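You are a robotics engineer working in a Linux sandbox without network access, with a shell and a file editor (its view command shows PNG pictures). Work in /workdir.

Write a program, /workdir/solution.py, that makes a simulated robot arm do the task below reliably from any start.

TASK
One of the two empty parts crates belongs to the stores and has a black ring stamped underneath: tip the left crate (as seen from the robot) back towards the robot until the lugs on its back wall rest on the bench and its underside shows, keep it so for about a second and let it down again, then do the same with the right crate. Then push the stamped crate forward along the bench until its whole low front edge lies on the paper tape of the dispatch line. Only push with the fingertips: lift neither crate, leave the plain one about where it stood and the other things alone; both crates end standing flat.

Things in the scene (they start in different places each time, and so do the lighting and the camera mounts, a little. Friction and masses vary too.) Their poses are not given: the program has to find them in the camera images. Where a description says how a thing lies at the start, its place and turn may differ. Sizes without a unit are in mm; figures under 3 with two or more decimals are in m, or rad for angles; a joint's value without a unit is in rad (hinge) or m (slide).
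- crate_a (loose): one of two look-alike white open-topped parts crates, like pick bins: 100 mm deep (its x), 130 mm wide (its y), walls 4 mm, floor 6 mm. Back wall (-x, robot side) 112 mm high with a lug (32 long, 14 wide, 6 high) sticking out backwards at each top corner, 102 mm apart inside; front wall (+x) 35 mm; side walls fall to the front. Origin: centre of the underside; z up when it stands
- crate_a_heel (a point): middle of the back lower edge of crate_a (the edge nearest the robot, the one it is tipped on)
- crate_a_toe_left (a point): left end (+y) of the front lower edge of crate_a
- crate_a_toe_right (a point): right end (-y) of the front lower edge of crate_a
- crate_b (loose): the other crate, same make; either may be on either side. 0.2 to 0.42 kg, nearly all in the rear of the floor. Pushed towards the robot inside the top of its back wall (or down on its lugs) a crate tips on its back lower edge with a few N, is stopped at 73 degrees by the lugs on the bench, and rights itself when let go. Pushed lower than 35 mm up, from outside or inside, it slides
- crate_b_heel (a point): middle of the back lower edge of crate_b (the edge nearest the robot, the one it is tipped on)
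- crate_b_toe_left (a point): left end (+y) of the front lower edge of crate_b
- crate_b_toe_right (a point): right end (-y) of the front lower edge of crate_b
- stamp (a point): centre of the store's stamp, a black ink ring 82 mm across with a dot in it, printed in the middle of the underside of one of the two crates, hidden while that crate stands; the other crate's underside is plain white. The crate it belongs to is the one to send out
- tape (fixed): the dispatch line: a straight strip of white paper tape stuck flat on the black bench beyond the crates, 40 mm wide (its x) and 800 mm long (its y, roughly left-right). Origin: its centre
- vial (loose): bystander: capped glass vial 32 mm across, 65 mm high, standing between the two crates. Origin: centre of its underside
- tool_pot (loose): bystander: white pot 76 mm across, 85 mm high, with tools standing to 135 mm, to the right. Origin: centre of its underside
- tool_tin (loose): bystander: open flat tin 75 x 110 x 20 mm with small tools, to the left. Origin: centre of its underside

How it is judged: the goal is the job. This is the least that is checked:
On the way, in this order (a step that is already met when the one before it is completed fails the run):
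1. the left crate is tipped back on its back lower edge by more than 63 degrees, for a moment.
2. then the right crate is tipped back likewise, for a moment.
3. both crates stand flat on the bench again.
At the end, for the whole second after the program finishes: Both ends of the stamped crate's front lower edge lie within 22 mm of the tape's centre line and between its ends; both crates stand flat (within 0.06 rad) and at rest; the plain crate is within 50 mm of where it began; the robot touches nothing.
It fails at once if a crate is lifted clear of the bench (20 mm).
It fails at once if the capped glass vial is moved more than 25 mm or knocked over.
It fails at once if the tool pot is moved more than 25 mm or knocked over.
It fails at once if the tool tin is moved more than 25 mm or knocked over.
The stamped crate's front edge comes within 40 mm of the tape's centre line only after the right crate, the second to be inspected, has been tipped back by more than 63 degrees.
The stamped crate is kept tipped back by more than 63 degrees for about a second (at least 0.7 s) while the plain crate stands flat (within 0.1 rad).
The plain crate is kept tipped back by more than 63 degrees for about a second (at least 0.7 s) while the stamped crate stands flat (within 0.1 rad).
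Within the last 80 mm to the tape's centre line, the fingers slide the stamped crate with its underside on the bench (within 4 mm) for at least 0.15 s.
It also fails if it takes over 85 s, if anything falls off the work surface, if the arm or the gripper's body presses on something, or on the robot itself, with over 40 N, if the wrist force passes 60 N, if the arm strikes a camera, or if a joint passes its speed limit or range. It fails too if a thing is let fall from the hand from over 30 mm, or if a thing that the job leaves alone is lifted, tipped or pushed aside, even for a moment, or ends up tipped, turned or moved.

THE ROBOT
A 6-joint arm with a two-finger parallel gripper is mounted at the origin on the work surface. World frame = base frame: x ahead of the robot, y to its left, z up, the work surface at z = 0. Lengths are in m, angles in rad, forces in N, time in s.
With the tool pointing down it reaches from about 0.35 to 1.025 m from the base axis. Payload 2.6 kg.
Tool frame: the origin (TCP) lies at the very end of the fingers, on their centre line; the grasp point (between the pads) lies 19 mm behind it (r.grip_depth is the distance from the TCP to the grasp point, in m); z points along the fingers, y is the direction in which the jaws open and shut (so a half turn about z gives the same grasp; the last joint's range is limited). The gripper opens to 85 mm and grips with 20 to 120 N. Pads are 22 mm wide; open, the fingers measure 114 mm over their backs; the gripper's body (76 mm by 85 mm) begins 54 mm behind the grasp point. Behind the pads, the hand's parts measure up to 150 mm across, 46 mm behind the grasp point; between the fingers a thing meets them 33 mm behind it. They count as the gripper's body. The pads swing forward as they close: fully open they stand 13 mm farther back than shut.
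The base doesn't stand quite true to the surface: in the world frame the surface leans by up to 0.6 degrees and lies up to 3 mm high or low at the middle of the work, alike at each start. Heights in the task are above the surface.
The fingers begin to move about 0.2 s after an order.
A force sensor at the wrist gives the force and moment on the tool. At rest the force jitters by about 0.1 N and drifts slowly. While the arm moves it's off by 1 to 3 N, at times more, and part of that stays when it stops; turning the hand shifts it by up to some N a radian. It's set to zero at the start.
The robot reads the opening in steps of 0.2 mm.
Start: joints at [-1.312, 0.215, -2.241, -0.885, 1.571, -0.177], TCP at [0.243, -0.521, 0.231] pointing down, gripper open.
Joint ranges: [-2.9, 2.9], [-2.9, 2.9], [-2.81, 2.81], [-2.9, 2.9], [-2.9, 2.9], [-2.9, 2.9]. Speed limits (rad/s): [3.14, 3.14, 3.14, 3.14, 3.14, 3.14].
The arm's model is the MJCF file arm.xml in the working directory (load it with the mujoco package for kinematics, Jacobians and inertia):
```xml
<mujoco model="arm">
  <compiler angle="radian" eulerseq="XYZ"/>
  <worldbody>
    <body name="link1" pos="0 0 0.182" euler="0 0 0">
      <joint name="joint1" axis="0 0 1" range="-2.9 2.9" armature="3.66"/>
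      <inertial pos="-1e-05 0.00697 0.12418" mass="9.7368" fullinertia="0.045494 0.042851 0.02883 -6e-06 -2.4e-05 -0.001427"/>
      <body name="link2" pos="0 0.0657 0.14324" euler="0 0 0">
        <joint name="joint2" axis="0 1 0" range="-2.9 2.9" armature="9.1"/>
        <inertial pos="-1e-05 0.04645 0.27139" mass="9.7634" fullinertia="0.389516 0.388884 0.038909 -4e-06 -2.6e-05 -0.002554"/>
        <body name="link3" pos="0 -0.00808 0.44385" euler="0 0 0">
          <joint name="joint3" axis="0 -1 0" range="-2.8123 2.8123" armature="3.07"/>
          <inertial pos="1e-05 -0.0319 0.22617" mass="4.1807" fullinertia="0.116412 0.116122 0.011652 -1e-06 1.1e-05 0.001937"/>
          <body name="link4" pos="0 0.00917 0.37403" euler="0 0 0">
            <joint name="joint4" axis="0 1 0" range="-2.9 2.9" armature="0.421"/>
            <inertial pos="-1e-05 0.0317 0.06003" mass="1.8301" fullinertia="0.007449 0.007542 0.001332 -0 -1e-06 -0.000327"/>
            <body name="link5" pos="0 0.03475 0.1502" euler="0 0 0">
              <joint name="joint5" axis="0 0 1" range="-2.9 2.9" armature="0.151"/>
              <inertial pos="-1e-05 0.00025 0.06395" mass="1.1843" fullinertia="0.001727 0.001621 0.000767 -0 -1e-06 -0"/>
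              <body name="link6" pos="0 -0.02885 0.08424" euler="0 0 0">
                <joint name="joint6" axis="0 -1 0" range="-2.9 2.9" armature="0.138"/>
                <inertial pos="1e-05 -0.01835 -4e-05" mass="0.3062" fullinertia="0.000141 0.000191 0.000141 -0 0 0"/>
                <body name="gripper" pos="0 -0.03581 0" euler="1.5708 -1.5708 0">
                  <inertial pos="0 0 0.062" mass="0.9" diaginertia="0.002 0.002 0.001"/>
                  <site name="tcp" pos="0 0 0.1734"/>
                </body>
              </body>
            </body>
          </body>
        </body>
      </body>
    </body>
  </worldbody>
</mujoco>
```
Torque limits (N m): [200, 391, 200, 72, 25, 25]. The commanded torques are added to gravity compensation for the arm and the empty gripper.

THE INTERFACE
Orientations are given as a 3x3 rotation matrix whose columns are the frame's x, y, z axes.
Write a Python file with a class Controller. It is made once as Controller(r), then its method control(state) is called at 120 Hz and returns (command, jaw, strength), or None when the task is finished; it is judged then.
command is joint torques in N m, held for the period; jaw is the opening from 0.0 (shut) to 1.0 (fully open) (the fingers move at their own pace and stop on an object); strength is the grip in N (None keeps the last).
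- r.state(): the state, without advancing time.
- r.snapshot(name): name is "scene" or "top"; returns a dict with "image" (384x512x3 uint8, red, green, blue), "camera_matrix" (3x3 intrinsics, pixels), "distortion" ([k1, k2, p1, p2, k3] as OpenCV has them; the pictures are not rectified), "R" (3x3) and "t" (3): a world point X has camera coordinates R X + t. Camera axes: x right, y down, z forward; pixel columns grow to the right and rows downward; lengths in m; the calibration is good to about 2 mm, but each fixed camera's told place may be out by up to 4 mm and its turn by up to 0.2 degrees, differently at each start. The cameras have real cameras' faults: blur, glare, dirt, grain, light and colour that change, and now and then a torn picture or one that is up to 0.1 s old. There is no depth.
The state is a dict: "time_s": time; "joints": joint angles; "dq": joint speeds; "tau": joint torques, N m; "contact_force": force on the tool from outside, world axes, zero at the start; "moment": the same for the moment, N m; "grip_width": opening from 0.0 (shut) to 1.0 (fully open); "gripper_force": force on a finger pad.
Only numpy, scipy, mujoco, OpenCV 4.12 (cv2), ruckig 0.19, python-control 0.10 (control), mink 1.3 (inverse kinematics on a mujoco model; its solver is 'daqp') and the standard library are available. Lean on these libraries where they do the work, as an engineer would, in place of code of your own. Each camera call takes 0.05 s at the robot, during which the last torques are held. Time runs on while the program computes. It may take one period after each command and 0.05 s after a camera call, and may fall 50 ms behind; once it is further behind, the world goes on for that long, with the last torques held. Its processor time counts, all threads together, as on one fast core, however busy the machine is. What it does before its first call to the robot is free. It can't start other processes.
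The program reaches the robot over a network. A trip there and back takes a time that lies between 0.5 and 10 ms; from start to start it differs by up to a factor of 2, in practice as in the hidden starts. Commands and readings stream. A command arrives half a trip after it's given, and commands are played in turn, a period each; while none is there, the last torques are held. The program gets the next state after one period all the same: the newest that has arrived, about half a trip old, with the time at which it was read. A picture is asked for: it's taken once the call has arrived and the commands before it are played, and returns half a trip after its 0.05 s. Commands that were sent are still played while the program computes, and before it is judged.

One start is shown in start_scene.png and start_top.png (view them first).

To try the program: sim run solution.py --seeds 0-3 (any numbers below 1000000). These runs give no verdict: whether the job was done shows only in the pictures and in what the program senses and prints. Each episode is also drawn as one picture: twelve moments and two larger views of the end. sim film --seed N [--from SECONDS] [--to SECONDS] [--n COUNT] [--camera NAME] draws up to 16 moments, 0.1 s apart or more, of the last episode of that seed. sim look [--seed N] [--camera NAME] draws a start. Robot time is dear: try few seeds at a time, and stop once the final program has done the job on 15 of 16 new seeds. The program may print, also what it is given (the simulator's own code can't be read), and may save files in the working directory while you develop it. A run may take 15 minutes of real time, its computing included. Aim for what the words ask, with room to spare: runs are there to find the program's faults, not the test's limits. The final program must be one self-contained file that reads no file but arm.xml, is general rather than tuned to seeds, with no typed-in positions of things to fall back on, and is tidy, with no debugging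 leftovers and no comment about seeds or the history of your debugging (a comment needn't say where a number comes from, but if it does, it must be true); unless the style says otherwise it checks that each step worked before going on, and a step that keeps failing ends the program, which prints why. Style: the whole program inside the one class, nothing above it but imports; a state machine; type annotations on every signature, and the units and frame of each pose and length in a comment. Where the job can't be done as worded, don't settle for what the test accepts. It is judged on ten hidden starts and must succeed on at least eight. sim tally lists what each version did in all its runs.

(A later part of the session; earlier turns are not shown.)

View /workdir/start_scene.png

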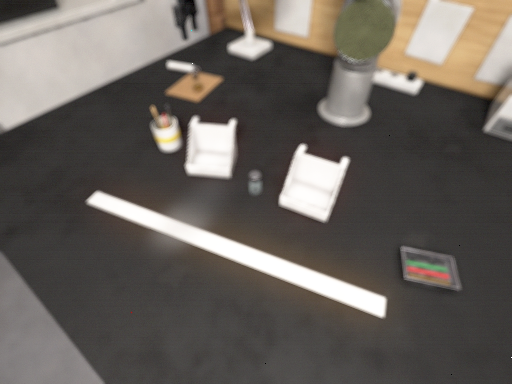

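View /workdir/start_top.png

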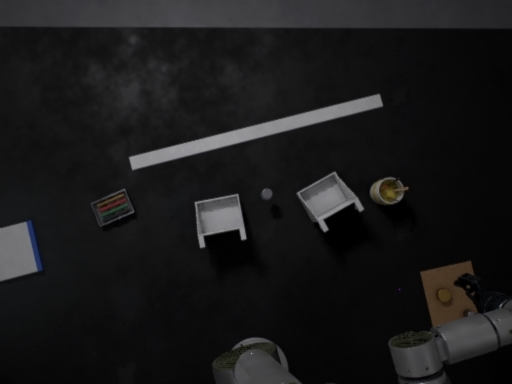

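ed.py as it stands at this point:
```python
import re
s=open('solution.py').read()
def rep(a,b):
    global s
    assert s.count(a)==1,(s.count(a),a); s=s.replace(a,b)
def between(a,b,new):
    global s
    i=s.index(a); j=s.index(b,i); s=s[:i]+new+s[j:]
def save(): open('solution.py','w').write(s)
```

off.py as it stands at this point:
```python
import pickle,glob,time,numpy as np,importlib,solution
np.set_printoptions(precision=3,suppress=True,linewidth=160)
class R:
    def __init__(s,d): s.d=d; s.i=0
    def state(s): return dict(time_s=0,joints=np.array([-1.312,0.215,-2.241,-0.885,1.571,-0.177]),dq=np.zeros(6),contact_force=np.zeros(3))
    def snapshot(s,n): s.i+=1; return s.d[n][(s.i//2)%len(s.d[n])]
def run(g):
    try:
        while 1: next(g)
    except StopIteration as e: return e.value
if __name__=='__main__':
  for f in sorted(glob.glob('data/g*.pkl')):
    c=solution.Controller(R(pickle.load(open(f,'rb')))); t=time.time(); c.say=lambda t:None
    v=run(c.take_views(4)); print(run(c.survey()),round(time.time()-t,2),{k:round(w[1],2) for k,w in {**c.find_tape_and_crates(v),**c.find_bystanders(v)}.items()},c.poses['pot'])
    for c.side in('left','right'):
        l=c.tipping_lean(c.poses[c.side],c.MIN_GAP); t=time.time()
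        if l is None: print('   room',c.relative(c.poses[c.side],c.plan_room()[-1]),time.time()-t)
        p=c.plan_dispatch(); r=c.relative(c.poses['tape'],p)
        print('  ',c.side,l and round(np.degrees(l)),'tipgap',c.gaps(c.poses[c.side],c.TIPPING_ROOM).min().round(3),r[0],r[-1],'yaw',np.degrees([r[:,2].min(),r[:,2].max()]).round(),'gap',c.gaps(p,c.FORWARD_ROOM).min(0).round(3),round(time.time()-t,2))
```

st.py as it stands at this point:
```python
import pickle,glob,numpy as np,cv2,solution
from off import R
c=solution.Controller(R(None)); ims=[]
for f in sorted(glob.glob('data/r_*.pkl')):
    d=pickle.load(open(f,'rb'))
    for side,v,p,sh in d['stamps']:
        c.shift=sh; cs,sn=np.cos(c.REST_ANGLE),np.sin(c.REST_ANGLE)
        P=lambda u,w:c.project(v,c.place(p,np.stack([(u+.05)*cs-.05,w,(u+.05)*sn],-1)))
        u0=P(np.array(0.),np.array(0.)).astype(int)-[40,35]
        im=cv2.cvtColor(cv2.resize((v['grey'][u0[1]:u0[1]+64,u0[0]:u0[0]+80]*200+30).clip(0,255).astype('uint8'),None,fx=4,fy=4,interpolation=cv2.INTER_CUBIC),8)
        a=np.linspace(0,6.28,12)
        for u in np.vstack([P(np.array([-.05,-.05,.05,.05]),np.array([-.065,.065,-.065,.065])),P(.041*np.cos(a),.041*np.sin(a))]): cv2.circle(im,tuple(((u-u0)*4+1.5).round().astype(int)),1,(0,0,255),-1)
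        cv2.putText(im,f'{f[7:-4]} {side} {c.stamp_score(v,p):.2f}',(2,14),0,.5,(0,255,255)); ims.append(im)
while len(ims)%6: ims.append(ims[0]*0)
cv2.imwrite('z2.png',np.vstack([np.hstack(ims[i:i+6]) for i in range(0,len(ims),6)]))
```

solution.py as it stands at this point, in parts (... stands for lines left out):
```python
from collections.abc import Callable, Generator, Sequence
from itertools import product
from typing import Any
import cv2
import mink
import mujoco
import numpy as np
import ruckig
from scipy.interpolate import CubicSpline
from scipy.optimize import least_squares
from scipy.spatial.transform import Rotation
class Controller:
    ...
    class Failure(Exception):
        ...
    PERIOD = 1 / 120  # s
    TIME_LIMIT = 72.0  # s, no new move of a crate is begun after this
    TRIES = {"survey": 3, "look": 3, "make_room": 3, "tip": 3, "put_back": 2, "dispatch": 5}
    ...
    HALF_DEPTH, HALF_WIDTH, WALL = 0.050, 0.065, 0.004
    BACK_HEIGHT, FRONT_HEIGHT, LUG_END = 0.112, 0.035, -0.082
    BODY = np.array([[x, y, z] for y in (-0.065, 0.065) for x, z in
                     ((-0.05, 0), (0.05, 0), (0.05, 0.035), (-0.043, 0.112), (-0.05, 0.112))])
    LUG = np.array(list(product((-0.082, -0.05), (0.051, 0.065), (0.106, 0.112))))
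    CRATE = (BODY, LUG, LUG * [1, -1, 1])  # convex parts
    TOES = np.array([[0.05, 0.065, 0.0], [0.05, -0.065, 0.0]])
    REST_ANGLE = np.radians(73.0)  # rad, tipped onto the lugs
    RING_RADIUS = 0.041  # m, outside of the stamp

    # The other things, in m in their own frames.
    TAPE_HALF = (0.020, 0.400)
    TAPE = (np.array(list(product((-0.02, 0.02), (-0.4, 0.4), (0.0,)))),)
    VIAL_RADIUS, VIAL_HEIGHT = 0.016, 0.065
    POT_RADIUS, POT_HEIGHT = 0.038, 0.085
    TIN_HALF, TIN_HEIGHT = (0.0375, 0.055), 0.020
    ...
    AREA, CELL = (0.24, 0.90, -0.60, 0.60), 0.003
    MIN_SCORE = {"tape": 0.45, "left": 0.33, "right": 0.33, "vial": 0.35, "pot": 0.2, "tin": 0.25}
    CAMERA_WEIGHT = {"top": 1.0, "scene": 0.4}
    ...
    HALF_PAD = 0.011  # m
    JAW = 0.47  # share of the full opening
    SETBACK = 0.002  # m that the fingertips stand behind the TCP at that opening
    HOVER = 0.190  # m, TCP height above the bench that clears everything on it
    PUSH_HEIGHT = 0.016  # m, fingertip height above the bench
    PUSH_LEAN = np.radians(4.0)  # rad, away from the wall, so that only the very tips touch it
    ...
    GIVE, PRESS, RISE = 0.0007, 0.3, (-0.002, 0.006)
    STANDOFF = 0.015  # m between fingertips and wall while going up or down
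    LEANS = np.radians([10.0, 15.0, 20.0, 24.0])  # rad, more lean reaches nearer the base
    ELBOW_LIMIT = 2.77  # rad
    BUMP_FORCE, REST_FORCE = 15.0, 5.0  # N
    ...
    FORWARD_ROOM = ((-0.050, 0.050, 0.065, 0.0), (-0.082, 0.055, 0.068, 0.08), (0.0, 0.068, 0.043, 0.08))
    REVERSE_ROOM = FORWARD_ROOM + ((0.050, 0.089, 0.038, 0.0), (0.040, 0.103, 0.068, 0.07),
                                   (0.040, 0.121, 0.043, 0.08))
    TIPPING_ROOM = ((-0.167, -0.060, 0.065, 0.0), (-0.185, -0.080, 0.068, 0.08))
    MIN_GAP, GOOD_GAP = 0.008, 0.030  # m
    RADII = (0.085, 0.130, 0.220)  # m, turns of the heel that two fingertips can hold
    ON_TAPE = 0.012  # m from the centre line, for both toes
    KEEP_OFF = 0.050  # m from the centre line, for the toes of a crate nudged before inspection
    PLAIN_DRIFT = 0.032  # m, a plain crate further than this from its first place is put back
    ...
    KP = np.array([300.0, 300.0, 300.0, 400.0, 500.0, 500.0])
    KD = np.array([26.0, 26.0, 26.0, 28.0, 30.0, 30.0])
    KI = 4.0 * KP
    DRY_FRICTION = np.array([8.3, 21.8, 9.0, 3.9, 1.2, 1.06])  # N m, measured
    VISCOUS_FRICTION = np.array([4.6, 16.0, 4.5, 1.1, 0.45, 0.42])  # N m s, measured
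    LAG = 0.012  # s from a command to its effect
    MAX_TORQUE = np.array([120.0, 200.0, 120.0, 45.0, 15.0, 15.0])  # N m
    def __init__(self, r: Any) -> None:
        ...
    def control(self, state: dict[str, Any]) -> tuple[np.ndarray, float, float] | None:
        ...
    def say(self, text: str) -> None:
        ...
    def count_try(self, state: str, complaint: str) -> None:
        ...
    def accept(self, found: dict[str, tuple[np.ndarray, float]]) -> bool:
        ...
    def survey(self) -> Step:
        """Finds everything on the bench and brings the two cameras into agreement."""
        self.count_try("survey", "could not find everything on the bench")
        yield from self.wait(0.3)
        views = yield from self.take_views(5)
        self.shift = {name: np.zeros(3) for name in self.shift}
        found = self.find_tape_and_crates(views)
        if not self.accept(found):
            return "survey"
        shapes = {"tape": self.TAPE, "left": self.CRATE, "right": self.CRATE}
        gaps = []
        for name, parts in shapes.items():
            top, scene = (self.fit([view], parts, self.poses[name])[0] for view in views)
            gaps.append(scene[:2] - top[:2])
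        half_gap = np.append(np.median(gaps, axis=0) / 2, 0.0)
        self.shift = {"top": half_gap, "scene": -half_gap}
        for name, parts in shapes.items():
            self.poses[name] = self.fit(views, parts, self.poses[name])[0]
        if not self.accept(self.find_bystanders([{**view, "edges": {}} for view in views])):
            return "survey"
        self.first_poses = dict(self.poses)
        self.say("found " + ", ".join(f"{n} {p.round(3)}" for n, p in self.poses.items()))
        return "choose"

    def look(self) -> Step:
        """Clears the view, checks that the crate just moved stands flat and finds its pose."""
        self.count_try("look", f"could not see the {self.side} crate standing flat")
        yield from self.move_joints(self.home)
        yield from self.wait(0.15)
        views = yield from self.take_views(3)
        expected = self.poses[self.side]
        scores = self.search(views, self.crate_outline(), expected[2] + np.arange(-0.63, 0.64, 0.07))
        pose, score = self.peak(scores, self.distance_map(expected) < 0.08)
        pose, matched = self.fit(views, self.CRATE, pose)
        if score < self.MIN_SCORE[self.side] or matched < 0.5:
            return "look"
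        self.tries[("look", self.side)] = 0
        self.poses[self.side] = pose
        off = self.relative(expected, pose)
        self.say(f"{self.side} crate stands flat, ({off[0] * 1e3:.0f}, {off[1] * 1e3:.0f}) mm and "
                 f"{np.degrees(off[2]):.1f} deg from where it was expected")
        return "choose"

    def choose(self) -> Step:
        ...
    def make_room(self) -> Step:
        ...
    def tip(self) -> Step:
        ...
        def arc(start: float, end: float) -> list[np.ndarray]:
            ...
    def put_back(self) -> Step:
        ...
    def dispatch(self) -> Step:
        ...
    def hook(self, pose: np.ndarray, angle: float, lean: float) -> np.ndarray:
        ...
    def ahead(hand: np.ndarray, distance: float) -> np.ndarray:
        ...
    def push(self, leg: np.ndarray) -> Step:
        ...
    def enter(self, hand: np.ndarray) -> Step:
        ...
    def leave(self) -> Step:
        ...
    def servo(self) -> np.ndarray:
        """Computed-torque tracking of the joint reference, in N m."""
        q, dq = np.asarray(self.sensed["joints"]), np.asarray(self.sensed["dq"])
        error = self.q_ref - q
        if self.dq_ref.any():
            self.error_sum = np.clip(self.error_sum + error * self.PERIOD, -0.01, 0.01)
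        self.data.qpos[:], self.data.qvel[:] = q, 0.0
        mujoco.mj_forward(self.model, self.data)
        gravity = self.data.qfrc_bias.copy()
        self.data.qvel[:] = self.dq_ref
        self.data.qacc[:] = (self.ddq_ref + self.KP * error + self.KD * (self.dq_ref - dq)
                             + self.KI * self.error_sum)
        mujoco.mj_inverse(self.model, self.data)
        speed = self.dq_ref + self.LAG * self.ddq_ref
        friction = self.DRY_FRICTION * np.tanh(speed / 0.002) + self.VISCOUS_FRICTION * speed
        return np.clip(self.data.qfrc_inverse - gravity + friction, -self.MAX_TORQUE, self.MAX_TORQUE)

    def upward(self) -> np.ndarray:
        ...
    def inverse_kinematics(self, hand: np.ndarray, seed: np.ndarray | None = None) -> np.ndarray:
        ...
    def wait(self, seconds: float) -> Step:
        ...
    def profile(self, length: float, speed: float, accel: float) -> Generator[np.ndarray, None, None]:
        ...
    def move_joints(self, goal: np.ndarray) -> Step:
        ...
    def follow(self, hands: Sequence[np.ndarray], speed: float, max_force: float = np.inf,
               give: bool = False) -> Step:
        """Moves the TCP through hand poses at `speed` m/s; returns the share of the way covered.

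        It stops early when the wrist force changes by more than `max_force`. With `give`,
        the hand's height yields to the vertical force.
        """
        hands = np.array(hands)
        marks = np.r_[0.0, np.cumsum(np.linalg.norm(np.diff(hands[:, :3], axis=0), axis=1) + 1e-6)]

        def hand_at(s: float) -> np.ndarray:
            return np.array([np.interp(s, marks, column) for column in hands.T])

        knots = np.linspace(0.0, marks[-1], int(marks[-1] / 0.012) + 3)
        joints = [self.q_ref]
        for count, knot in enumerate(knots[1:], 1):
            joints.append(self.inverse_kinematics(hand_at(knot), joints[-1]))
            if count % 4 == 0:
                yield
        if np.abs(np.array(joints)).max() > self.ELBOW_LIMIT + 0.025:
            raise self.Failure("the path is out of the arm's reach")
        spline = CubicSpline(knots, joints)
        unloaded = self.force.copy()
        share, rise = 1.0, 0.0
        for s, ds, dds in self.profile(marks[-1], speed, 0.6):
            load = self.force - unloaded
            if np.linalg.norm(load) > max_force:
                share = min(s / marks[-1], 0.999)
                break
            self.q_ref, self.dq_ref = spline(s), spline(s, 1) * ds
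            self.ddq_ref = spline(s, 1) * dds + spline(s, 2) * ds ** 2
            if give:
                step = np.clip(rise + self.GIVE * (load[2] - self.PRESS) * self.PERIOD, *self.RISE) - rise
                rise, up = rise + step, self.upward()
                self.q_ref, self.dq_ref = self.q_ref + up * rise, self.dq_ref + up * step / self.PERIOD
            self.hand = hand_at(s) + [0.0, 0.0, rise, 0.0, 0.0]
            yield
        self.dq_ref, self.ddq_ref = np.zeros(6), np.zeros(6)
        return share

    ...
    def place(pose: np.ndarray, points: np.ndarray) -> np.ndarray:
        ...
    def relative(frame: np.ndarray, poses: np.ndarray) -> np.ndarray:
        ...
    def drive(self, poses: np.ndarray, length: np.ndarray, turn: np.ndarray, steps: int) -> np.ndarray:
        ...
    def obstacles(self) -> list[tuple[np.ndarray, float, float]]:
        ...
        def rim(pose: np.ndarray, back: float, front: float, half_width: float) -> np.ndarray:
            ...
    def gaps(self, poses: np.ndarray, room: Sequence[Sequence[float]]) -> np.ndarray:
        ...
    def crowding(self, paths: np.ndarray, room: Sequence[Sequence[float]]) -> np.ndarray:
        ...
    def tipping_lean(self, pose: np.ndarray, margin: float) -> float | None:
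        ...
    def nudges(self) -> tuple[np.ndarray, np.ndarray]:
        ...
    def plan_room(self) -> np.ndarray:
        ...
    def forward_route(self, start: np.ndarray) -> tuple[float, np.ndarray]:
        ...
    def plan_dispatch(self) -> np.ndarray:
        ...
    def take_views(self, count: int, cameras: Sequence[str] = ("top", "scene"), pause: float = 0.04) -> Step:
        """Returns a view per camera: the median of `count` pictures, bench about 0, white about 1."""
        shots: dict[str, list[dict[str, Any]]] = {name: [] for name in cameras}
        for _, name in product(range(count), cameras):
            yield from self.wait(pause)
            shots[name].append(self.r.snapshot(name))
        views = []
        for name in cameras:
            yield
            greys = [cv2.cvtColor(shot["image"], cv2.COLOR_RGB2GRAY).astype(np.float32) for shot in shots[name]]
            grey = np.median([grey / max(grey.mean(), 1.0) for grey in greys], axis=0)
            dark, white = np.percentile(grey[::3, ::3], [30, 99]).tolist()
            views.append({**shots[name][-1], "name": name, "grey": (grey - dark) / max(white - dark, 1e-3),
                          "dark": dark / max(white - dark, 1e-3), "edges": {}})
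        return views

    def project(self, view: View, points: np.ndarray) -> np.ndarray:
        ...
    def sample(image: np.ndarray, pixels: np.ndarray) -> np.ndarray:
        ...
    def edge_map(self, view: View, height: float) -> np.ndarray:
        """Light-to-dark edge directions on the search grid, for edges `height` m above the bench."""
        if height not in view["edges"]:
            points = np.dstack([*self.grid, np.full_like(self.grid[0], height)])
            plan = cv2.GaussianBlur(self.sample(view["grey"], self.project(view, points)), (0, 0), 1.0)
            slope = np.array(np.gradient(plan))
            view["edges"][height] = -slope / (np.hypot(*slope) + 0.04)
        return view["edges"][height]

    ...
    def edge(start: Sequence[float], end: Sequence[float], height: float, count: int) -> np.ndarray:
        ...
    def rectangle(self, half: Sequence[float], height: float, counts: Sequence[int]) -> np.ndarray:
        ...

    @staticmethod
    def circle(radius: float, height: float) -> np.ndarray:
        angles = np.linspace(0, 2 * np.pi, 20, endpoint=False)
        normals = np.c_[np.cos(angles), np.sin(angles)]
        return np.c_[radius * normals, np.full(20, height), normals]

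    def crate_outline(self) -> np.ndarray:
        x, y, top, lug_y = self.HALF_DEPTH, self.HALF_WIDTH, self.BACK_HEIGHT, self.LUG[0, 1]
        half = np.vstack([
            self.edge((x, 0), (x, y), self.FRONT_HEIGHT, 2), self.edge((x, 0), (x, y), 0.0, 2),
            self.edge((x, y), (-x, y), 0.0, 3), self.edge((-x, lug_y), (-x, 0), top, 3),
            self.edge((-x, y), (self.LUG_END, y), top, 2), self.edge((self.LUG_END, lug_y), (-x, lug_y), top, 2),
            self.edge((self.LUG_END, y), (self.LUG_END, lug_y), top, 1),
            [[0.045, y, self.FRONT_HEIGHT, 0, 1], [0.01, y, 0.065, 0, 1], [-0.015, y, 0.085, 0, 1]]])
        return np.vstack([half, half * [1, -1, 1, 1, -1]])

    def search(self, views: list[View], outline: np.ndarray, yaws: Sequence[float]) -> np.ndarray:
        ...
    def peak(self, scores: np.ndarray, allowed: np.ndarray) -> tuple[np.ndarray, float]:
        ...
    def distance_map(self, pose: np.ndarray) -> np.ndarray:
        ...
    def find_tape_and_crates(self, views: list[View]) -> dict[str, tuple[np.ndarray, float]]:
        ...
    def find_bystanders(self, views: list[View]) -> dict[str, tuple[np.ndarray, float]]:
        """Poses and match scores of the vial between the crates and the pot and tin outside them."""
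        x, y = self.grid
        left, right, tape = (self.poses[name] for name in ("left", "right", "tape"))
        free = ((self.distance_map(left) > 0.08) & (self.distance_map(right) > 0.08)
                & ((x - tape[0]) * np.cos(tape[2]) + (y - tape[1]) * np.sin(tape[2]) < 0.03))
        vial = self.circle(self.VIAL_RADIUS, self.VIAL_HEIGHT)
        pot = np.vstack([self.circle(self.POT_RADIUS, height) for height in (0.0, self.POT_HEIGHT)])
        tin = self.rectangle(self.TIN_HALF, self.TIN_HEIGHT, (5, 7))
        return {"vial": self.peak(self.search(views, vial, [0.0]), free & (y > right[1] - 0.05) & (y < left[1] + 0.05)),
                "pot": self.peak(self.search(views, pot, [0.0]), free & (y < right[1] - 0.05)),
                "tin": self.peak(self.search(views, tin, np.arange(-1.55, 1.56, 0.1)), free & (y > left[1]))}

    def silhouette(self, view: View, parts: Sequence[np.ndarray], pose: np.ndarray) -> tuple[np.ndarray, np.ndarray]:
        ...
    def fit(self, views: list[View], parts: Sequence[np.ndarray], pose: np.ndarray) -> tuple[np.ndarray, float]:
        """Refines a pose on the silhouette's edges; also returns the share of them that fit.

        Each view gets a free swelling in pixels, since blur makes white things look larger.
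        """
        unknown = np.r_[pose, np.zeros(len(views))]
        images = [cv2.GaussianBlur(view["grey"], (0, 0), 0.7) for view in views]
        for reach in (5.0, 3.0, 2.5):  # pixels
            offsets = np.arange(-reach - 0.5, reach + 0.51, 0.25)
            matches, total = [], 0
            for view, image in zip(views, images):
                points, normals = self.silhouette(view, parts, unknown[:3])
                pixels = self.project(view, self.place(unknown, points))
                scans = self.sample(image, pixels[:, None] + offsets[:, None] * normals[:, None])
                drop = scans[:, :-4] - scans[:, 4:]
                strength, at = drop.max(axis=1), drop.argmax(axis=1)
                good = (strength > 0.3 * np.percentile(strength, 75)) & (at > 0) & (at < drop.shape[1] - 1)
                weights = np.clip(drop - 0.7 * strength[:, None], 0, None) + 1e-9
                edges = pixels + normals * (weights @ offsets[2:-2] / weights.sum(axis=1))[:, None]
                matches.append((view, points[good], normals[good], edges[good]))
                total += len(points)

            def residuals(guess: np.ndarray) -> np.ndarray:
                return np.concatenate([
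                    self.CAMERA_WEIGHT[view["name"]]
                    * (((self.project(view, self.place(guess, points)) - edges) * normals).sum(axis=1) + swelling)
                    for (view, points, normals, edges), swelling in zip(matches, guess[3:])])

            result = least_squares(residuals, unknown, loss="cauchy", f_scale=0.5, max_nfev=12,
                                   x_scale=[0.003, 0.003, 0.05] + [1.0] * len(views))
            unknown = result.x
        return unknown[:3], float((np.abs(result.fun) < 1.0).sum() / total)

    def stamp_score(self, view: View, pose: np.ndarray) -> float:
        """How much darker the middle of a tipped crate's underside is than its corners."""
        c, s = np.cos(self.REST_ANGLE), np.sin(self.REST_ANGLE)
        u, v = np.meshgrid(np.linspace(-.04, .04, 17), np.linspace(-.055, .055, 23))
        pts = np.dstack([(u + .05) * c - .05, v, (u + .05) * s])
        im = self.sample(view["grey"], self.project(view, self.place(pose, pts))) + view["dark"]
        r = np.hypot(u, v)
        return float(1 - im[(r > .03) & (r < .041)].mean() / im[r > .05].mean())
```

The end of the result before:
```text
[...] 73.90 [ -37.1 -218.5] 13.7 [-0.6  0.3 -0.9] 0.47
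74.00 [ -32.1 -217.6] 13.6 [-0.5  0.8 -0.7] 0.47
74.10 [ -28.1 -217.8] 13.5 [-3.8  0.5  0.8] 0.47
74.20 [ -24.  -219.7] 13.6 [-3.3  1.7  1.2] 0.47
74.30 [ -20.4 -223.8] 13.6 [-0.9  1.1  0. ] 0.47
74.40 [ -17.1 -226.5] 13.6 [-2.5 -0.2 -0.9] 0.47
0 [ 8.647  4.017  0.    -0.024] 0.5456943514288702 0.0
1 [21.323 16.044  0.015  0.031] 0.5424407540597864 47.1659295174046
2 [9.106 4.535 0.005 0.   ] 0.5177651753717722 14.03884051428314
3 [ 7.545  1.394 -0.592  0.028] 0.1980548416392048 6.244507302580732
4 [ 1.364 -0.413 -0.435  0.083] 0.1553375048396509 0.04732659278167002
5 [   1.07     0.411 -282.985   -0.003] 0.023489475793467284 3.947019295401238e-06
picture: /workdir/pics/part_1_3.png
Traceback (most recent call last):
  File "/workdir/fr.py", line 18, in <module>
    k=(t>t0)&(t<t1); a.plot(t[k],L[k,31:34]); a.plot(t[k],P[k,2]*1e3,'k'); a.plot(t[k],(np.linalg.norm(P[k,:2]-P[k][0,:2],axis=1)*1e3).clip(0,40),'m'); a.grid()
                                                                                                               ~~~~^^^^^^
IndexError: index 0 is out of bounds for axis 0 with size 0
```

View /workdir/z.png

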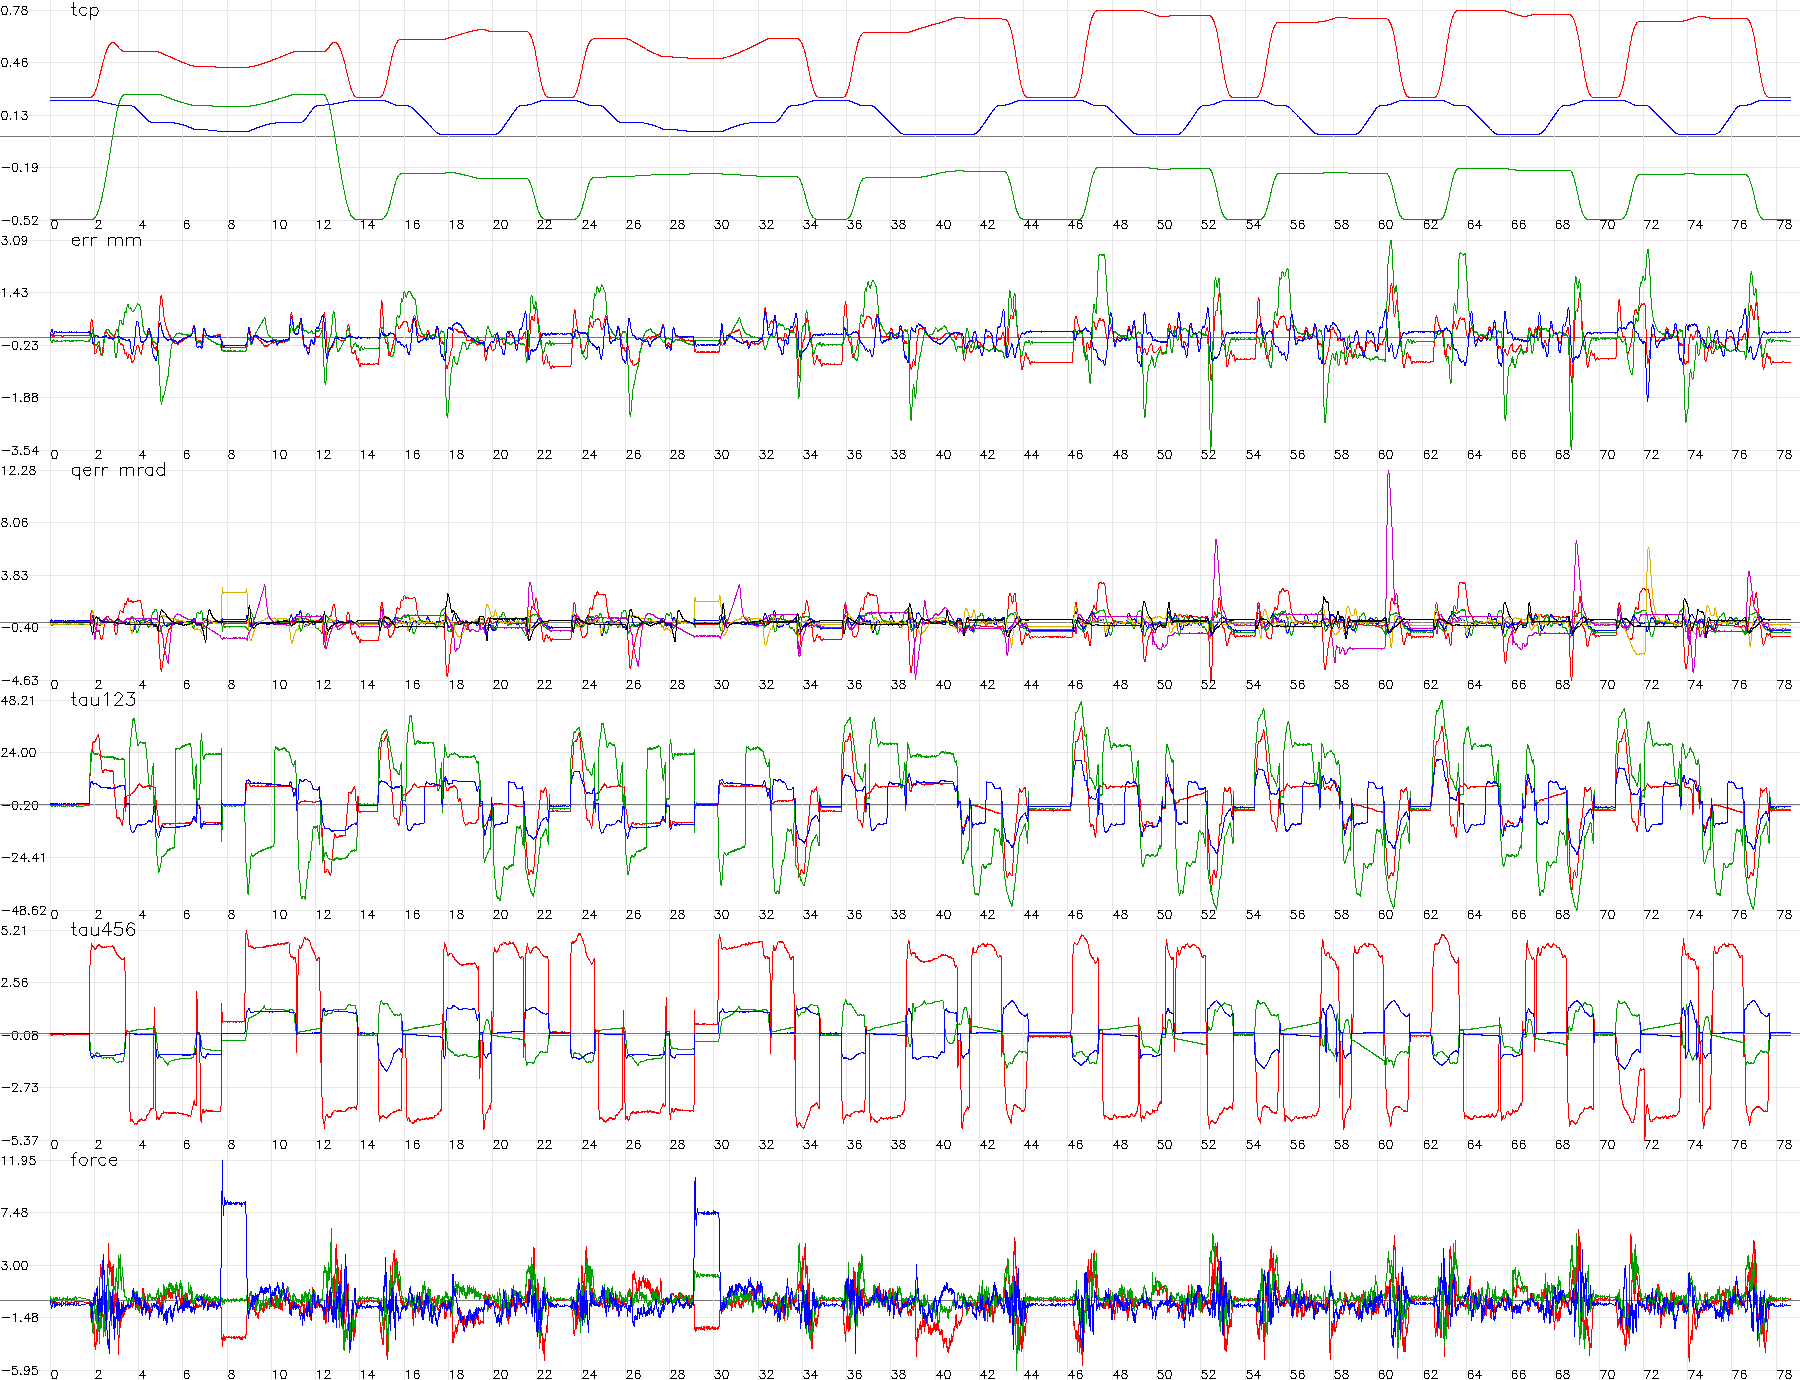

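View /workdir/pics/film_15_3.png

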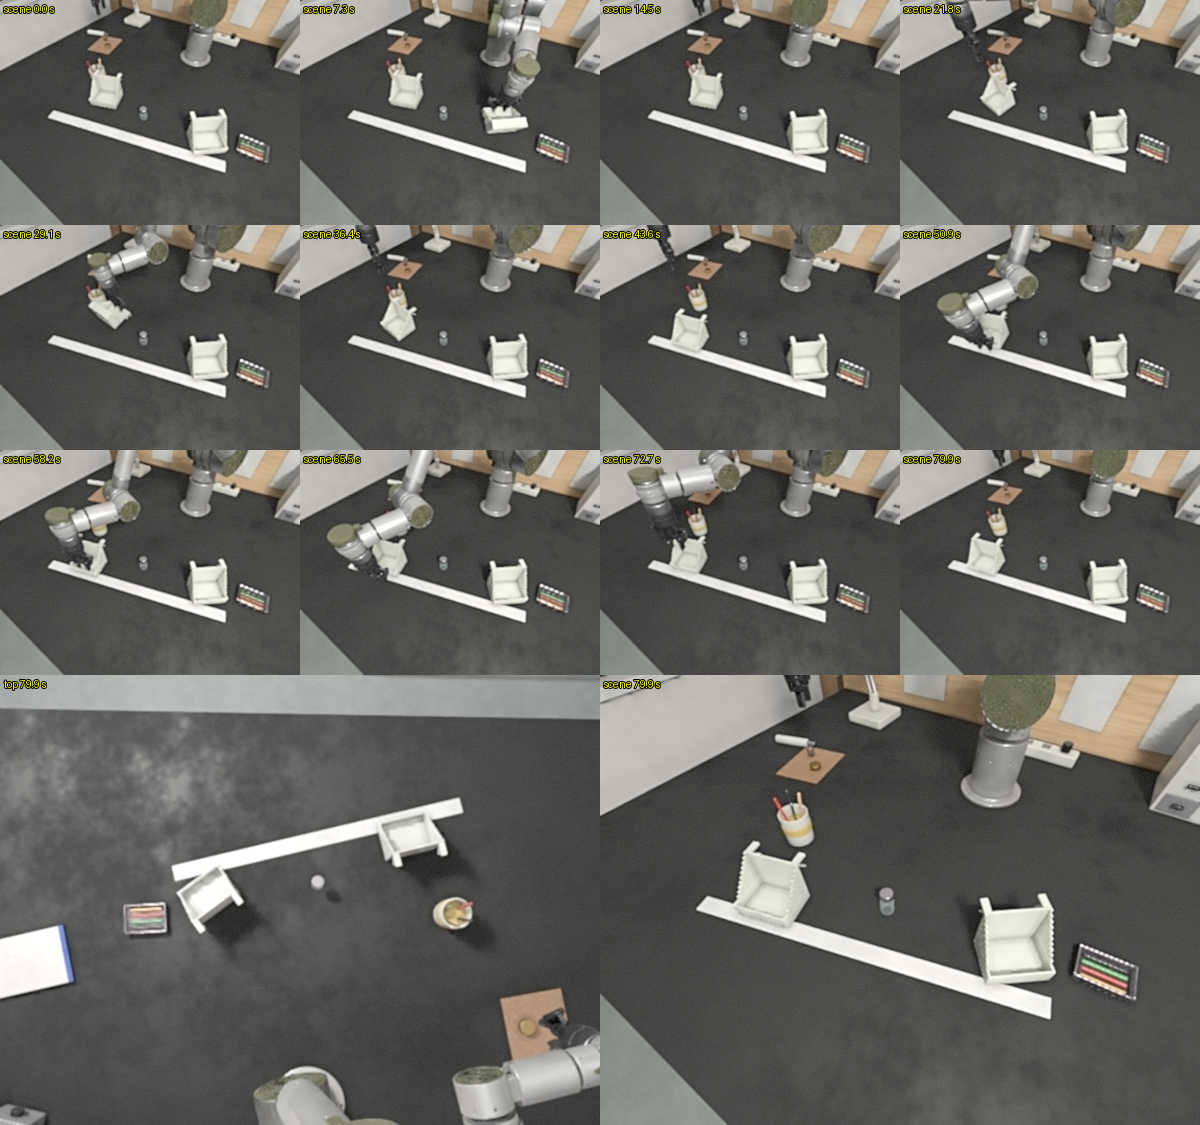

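```bash
cd /workdir; cat > e3.py <<'E'
from ed import *
rep('''        speed = self.dq_ref + self.LAG * self.ddq_ref
''','''        speed = self.dq_ref + self.LAG * self.ddq_ref + (2.0 * error if moving else 0.0)
''')
rep('''        error = self.q_ref - q
        if self.dq_ref.any():''','''        error, moving = self.q_ref - q, self.dq_ref.any()
        if moving:''')
rep('marks[-1] / 0.012','marks[-1] / 0.007')
rep('count % 4 == 0','count % 8 == 0')
between('        shapes = {"tape"','        self.first_poses = dict','''        shapes = {"tape": self.TAPE, "left": self.CRATE, "right": self.CRATE}
        gaps = []
        for name, parts in shapes.items():
            top, scene = (self.fit([view], parts, self.poses[name])[0]
                          for view in self.masked(views, set(shapes) - {name}))
            gaps.append(scene[:2] - top[:2])
        half_gap = np.append(np.median(gaps, axis=0) / 2, 0.0)
        self.shift = {"top": half_gap, "scene": -half_gap}
        if not self.accept(self.find_bystanders(self.masked(views, set()))):
            return "survey"
        for name, parts in shapes.items():
            self.poses[name] = self.fit(self.masked(views, set(self.poses) - {name}), parts, self.poses[name])[0]
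''')
rep('''        views = yield from self.take_views(3)
''','''        views = self.masked((yield from self.take_views(3)), set(self.poses) - {self.side})
''')
rep('''"dark": dark / max(white - dark, 1e-3), "edges": {}})
        return views
''','''"black": -dark / max(white - dark, 1e-3), "usable": np.ones_like(grey), "edges": {}})
        return views

    def masked(self, views: list[View], names: set[str]) -> list[View]:
        """Copies of the views in which edges on or beside the named white things are not used."""
        shapes = {"tape": self.TAPE, "left": self.CRATE, "right": self.CRATE, "pot": (self.pot_outline()[:, :3],)}
        copies = []
        for view in views:
            usable = np.ones_like(view["grey"])
            for name in names & set(shapes):
                for part in shapes[name]:
                    corners = self.project(view, self.place(self.poses[name], part))
                    cv2.fillConvexPoly(usable, cv2.convexHull(corners.round().astype(np.int32)), 0.0)
            copies.append({**view, "usable": cv2.erode(usable, np.ones((5, 5))), "edges": {}})
        return copies
''')
rep('''            points = np.dstack([*self.grid, np.full_like(self.grid[0], height)])
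            plan = cv2.GaussianBlur(self.sample(view["grey"], self.project(view, points)), (0, 0), 1.0)
            slope = np.array(np.gradient(plan))
''','''            pixels = self.project(view, np.dstack([*self.grid, np.full_like(self.grid[0], height)]))
            plan = cv2.GaussianBlur(self.sample(view["grey"], pixels), (0, 0), 1.0)
            slope = np.array(np.gradient(plan)) * self.sample(view["usable"], pixels)
''')
rep('''    def crate_outline(self)''','''    def pot_outline(self) -> np.ndarray:
        return np.vstack([self.circle(self.POT_RADIUS, height) for height in (0.0, self.POT_HEIGHT)])

    def crate_outline(self)''')
rep('''        pot = np.vstack([self.circle(self.POT_RADIUS, height) for height in (0.0, self.POT_HEIGHT)])
''','')
rep('self.search(views, pot,','self.search(views, self.pot_outline(),')
rep('''                scans = self.sample(image, pixels[:, None] + offsets[:, None] * normals[:, None])
''','''                lines = pixels[:, None] + offsets[:, None] * normals[:, None]
                scans = self.sample(image, lines)
                usable = self.sample(view["usable"], lines).min(axis=1) > 0.5
''')
rep('''                good = (strength > 0.3 * np.percentile(strength, 75)) & (at > 0) & (at < drop.shape[1] - 1)
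''','''                good = usable & (strength > 0.3 * np.percentile(strength, 75)) & (at > 0) & (at < drop.shape[1] - 1)
''')
rep('total += len(points)','total += usable.sum()')
import ed
i=ed.s.index('    def stamp_score'); ed.s=ed.s[:i]+'''    def stamp_score(self, view: View, pose: np.ndarray) -> tuple[float, float]:
        """How dark the ring is on a tipped crate's underside (0 none, 1 black), and the doubt in that.

        The picture is explained as a blurred sum of bench, underside, the faces next to it and
        the stamp, each with a free brightness, at the offset in the picture that fits best.
        """
        x, y = self.HALF_DEPTH, self.HALF_WIDTH
        heel, tilt = np.array([-x, 0.0, 0.0]), Rotation.from_euler("y", -self.REST_ANGLE)

        def pixels(points: np.ndarray) -> np.ndarray:
            return self.project(view, self.place(pose, tilt.apply(points - heel) + heel))

        size, fine = 96, 4  # pixels across the patch, and its oversampling while drawing
        corner = pixels(np.zeros((1, 3)))[0].round() - size / 2

        def draw(points: np.ndarray) -> np.ndarray:
            canvas = np.zeros((size * fine, size * fine), np.float32)
            outline = ((pixels(points) - corner + 0.5) * fine - 0.5).round().astype(np.int32)
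            cv2.fillConvexPoly(canvas, cv2.convexHull(outline), 1.0)
            return cv2.resize(canvas, (size, size), interpolation=cv2.INTER_AREA)

        def disc(radius: float) -> np.ndarray:
            return draw(self.circle(radius, 0.0)[:, :3])

        underside = draw(self.BODY[self.BODY[:, 2] == 0])
        front = draw(self.BODY[self.BODY[:, 0] == x])
        sides = np.clip(draw(self.BODY) - underside - front, 0, 1)
        stamp = disc(self.RING_RADII[0]) - disc(self.RING_RADII[1]) + disc(self.RING_RADII[2])
        rows, columns = np.nonzero(cv2.dilate(underside, np.ones((3, 3))) > 0.5)
        ramps = (np.mgrid[:size, :size] / size - 0.5).astype(np.float32)
        layers = [-stamp, underside, underside * ramps[0], underside * ramps[1], front, sides,
                  1 - underside - front - sides]
        offsets = np.array(list(product(np.arange(-4, 4.1, 0.5), repeat=2)))
        seen = self.sample(view["grey"], np.c_[columns, rows][:, None] + corner + offsets) - view["black"]
        fits = []
        for blur in (1.2, 1.7, 2.3):  # pixels
            basis = np.array([cv2.GaussianBlur(layer, (0, 0), blur)[rows, columns] for layer in layers]).T
            solver = np.linalg.pinv(basis, rcond=1e-4)
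            levels = solver @ seen
            misfit = (seen - basis @ levels).std(axis=0)
            best = misfit.argmin()
            doubt = misfit[best] * np.linalg.norm(solver[0]) * 4 * blur  # blur ties pixels together
            white = max(levels[1, best], 0.05)
            fits.append((misfit[best], levels[0, best] / white, doubt / white,blur,offsets[best],white))
        self.dbg=min(fits)
        return float(min(fits)[1]), float(min(fits)[2])
'''
rep('    RING_RADIUS = 0.041  # m, outside of the stamp','    RING_RADII = (0.041, 0.029, 0.012)  # m: outside and inside of the stamp\'s ring, and its dot')
save()
E
python e3.py; sed -i 's/{c.stamp_score(v,p):.2f}/%.2f %.2f/; s/%.2f %.2f'"'"',/%.2f %.2f'"'"'%c.stamp_score(v,p),/; s/; ims.append(im)/; ims.append(im); print(f,side,c.dbg)/; s/c.shift=sh;/c.shift=sh; v.setdefault("black",-v.get("dark",0));/' st.py; python st.py
cat > relook.py <<'E'
import pickle,sys,glob,numpy as np,cv2,solution,time
from off import R,run
for f in sys.argv[1:] or sorted(glob.glob('data/r_*.pkl')):
    d=pickle.load(open(f,'rb')); sh=d['shots']; groups=[[sh[0]]]
    for a,b in zip(sh,sh[1:]):
        if b[0]-a[0]>1: groups.append([])
        groups[-1].append(b)
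    groups=[g for g in groups if g[0][1]=='top']
    mk=lambda g:R({n:[s[2] for s in g if s[1]==n] for n in('top','scene')})
    c=solution.Controller(mk(groups[0])); c.say=lambda t:None; run(c.survey()); print(f,c.shift['top'])
    sides=[m.split()[0] for m in d['msgs'] if 'stands flat' in m]
    for g,c.side in zip(groups[1:],sides):
        c.r=mk(g); V=c.masked(run(c.take_views(3)),set(c.poses)-{c.side})
        sc=c.search(V,c.crate_outline(),np.arange(-.7,1.2,.07)); o='left' if c.side=='right' else 'right'
        p,q=c.peak(sc,(c.distance_map(c.poses[o])>.1)&(c.distance_map(c.poses[c.side])<.35)); f_,m=c.fit(V,c.CRATE,p); c.poses[c.side]=f_
        rel=lambda p:(c.relative(c.poses['tape'],p)*[1e3,1e3,57.3]).round(1)
        print('  ',c.side,'search',rel(p),round(q,2),'fit',rel(f_),round(m,2),[rel(c.fit([v],c.CRATE,f_)[0]) for v in V])
E
python relook.py
```

```bash
cd /workdir; cat > rect.py <<'E'
import pickle,glob,numpy as np,cv2,solution
from off import R
c=solution.Controller(R(None)); ims=[]
for f in sorted(glob.glob('data/r_*.pkl')):
    d=pickle.load(open(f,'rb'))
    for side,v,p,sh in d['stamps']:
        c.shift=sh; cs,sn=np.cos(c.REST_ANGLE),np.sin(c.REST_ANGLE)
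        w,u=np.meshgrid(np.arange(-.075,.075,.0005),np.arange(.075,-.075,-.0005))
        im=c.sample(v['grey'],c.project(v,c.place(p,np.stack([(u+.05)*cs-.05,w,(u+.05)*sn],-1))))
        lo,hi=np.percentile(im[80:220,50:250],[0,100]); ims.append(((im-lo)/(hi-lo)*200+20).clip(0,255).astype('uint8'))
cv2.imwrite('z.png',np.hstack(ims))
E
python rect.py
```

View /workdir/z.png

```text
data/r_542_274.pkl left (np.float32(0.033769835), np.float32(-0.009951557), np.float32(0.09893704), 2.3, array([-0.5,  0.5]), np.float32(1.223468))
data/r_542_274.pkl right (np.float32(0.02529294), np.float32(0.19668216), np.float32(0.2517429), 1.7, array([-1.5,  0.5]), np.float32(0.6912177))
data/r_544_157.pkl left (np.float32(0.053788837), np.float32(0.03456622), np.float32(0.07364833), 1.2, array([-0.5,  0.5]), np.float32(0.586884))
data/r_544_157.pkl right (np.float32(0.05088759), np.float32(0.47818863), np.float32(0.098240316), 1.7, array([-0.5,  1.5]), np.float32(0.6814191))
data/r_614_60.pkl left (np.float32(0.034687385), np.float32(0.0014640372), np.float32(0.06901353), 1.7, array([-0.5,  0.5]), np.float32(0.68626297))
data/r_614_60.pkl right (np.float32(0.05035343), np.float32(0.44634283), np.float32(0.081559375), 1.7, array([0. , 1.5]), np.float32(0.68335545))
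data/r_542_274.pkl [0.    0.002 0.   ]
   left search [-76.3 312.8  21.4] 0.53 fit [-80.4 314.3  22.7] 0.83 [array([-79.6, 315.1,  22.7]), array([-80.5, 312.6,  22.4])]
   right search [-127.7 -213.4  -18.7] 0.5 fit [-131.7 -216.3  -22.9] 1.0 [array([-131.6, -216.9,  -23.1]), array([-132. , -213.4,  -22.6])]
   right search [-127.7 -213.4  -18.7] 0.51 fit [-132.3 -215.9  -22.7] 1.0 [array([-132.1, -216.5,  -22.9]), array([-132.3, -213.1,  -22.2])]
   right search [ -51.3 -205.6    1.3] 0.45 fit [ -49.9 -209.4    0.2] 0.98 [array([ -39.9, -208.5,    0. ]), array([ -50.8, -208.1,    1.1])]
   right search [ -65.1 -211.2    5.3] 0.5 fit [ -65.2 -214.7    4.3] 0.88 [array([ -57.9, -213.7,    3.8]), array([ -65.8, -213.9,    4.8])]
   right search [ -50.6 -215.     1.3] 0.45 fit [ -50.1 -218.3    0.4] 0.97 [array([ -39.7, -217.4,   -0.1]), array([ -50.6, -217. ,    1. ])]
   right search [ -64.5 -220.7    5.3] 0.48 fit [ -62.7 -222.3    6. ] 0.89 [array([ -58.5, -222.7,    3.9]), array([ -65.9, -222.7,    4.9])]
   right search [ -50.8 -227.4    1.3] 0.45 fit [ -49.9 -229.9    0.4] 0.98 [array([ -37.6, -231.3,    0. ]), array([ -50.9, -228.7,    1.3])]
data/r_544_157.pkl [-0.005 -0.003  0.   ]
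   left search [-147.9  192.6    6.3] 0.61 fit [-144.2  192.7    7.2] 0.83 [array([-143.8,  192.6,    6.9]), array([-146.7,  192.8,    8. ])]
   right search [-257.5 -181.2   26.4] 0.67 fit [-256.8 -184.8   24. ] 0.96 [array([-256.9, -184.7,   24. ]), array([-256.8, -185.2,   24.5])]
   right search [-175.2 -180.1    6.3] 0.58 fit [-175.6 -183.3    2.7] 0.87 [array([-175.6, -183.5,    2.6]), array([-177.3, -182.5,    3.8])]
   right search [ -62.7 -181.1    2.3] 0.37 fit [ -60.1 -184.8    0.1] 0.96 [array([ -60.3, -185. ,    0.1]), array([ -58.4, -183. ,    1.4])]
data/r_614_60.pkl [ 0.003 -0.003  0.   ]
   left search [-86.8  63.1   6.2] 0.59 fit [-84.3  65.7   5.9] 1.0 [array([-83.6,  65.5,   5.7]), array([-85.4,  66. ,   5.7])]
   right search [-202.8 -101.2   26.2] 0.63 fit [-204.2 -100.9   24.5] 0.9 [array([-204.1, -101.2,   24.4]), array([-203.3,  -99.6,   25. ])]
   right search [ -54.3 -149.1    2.2] 0.39 fit [ -51.  -152.     0.1] 0.93 [array([ -50.2, -152.8,   -0.1]), array([ -52.7, -151.2,    1.1])]
```

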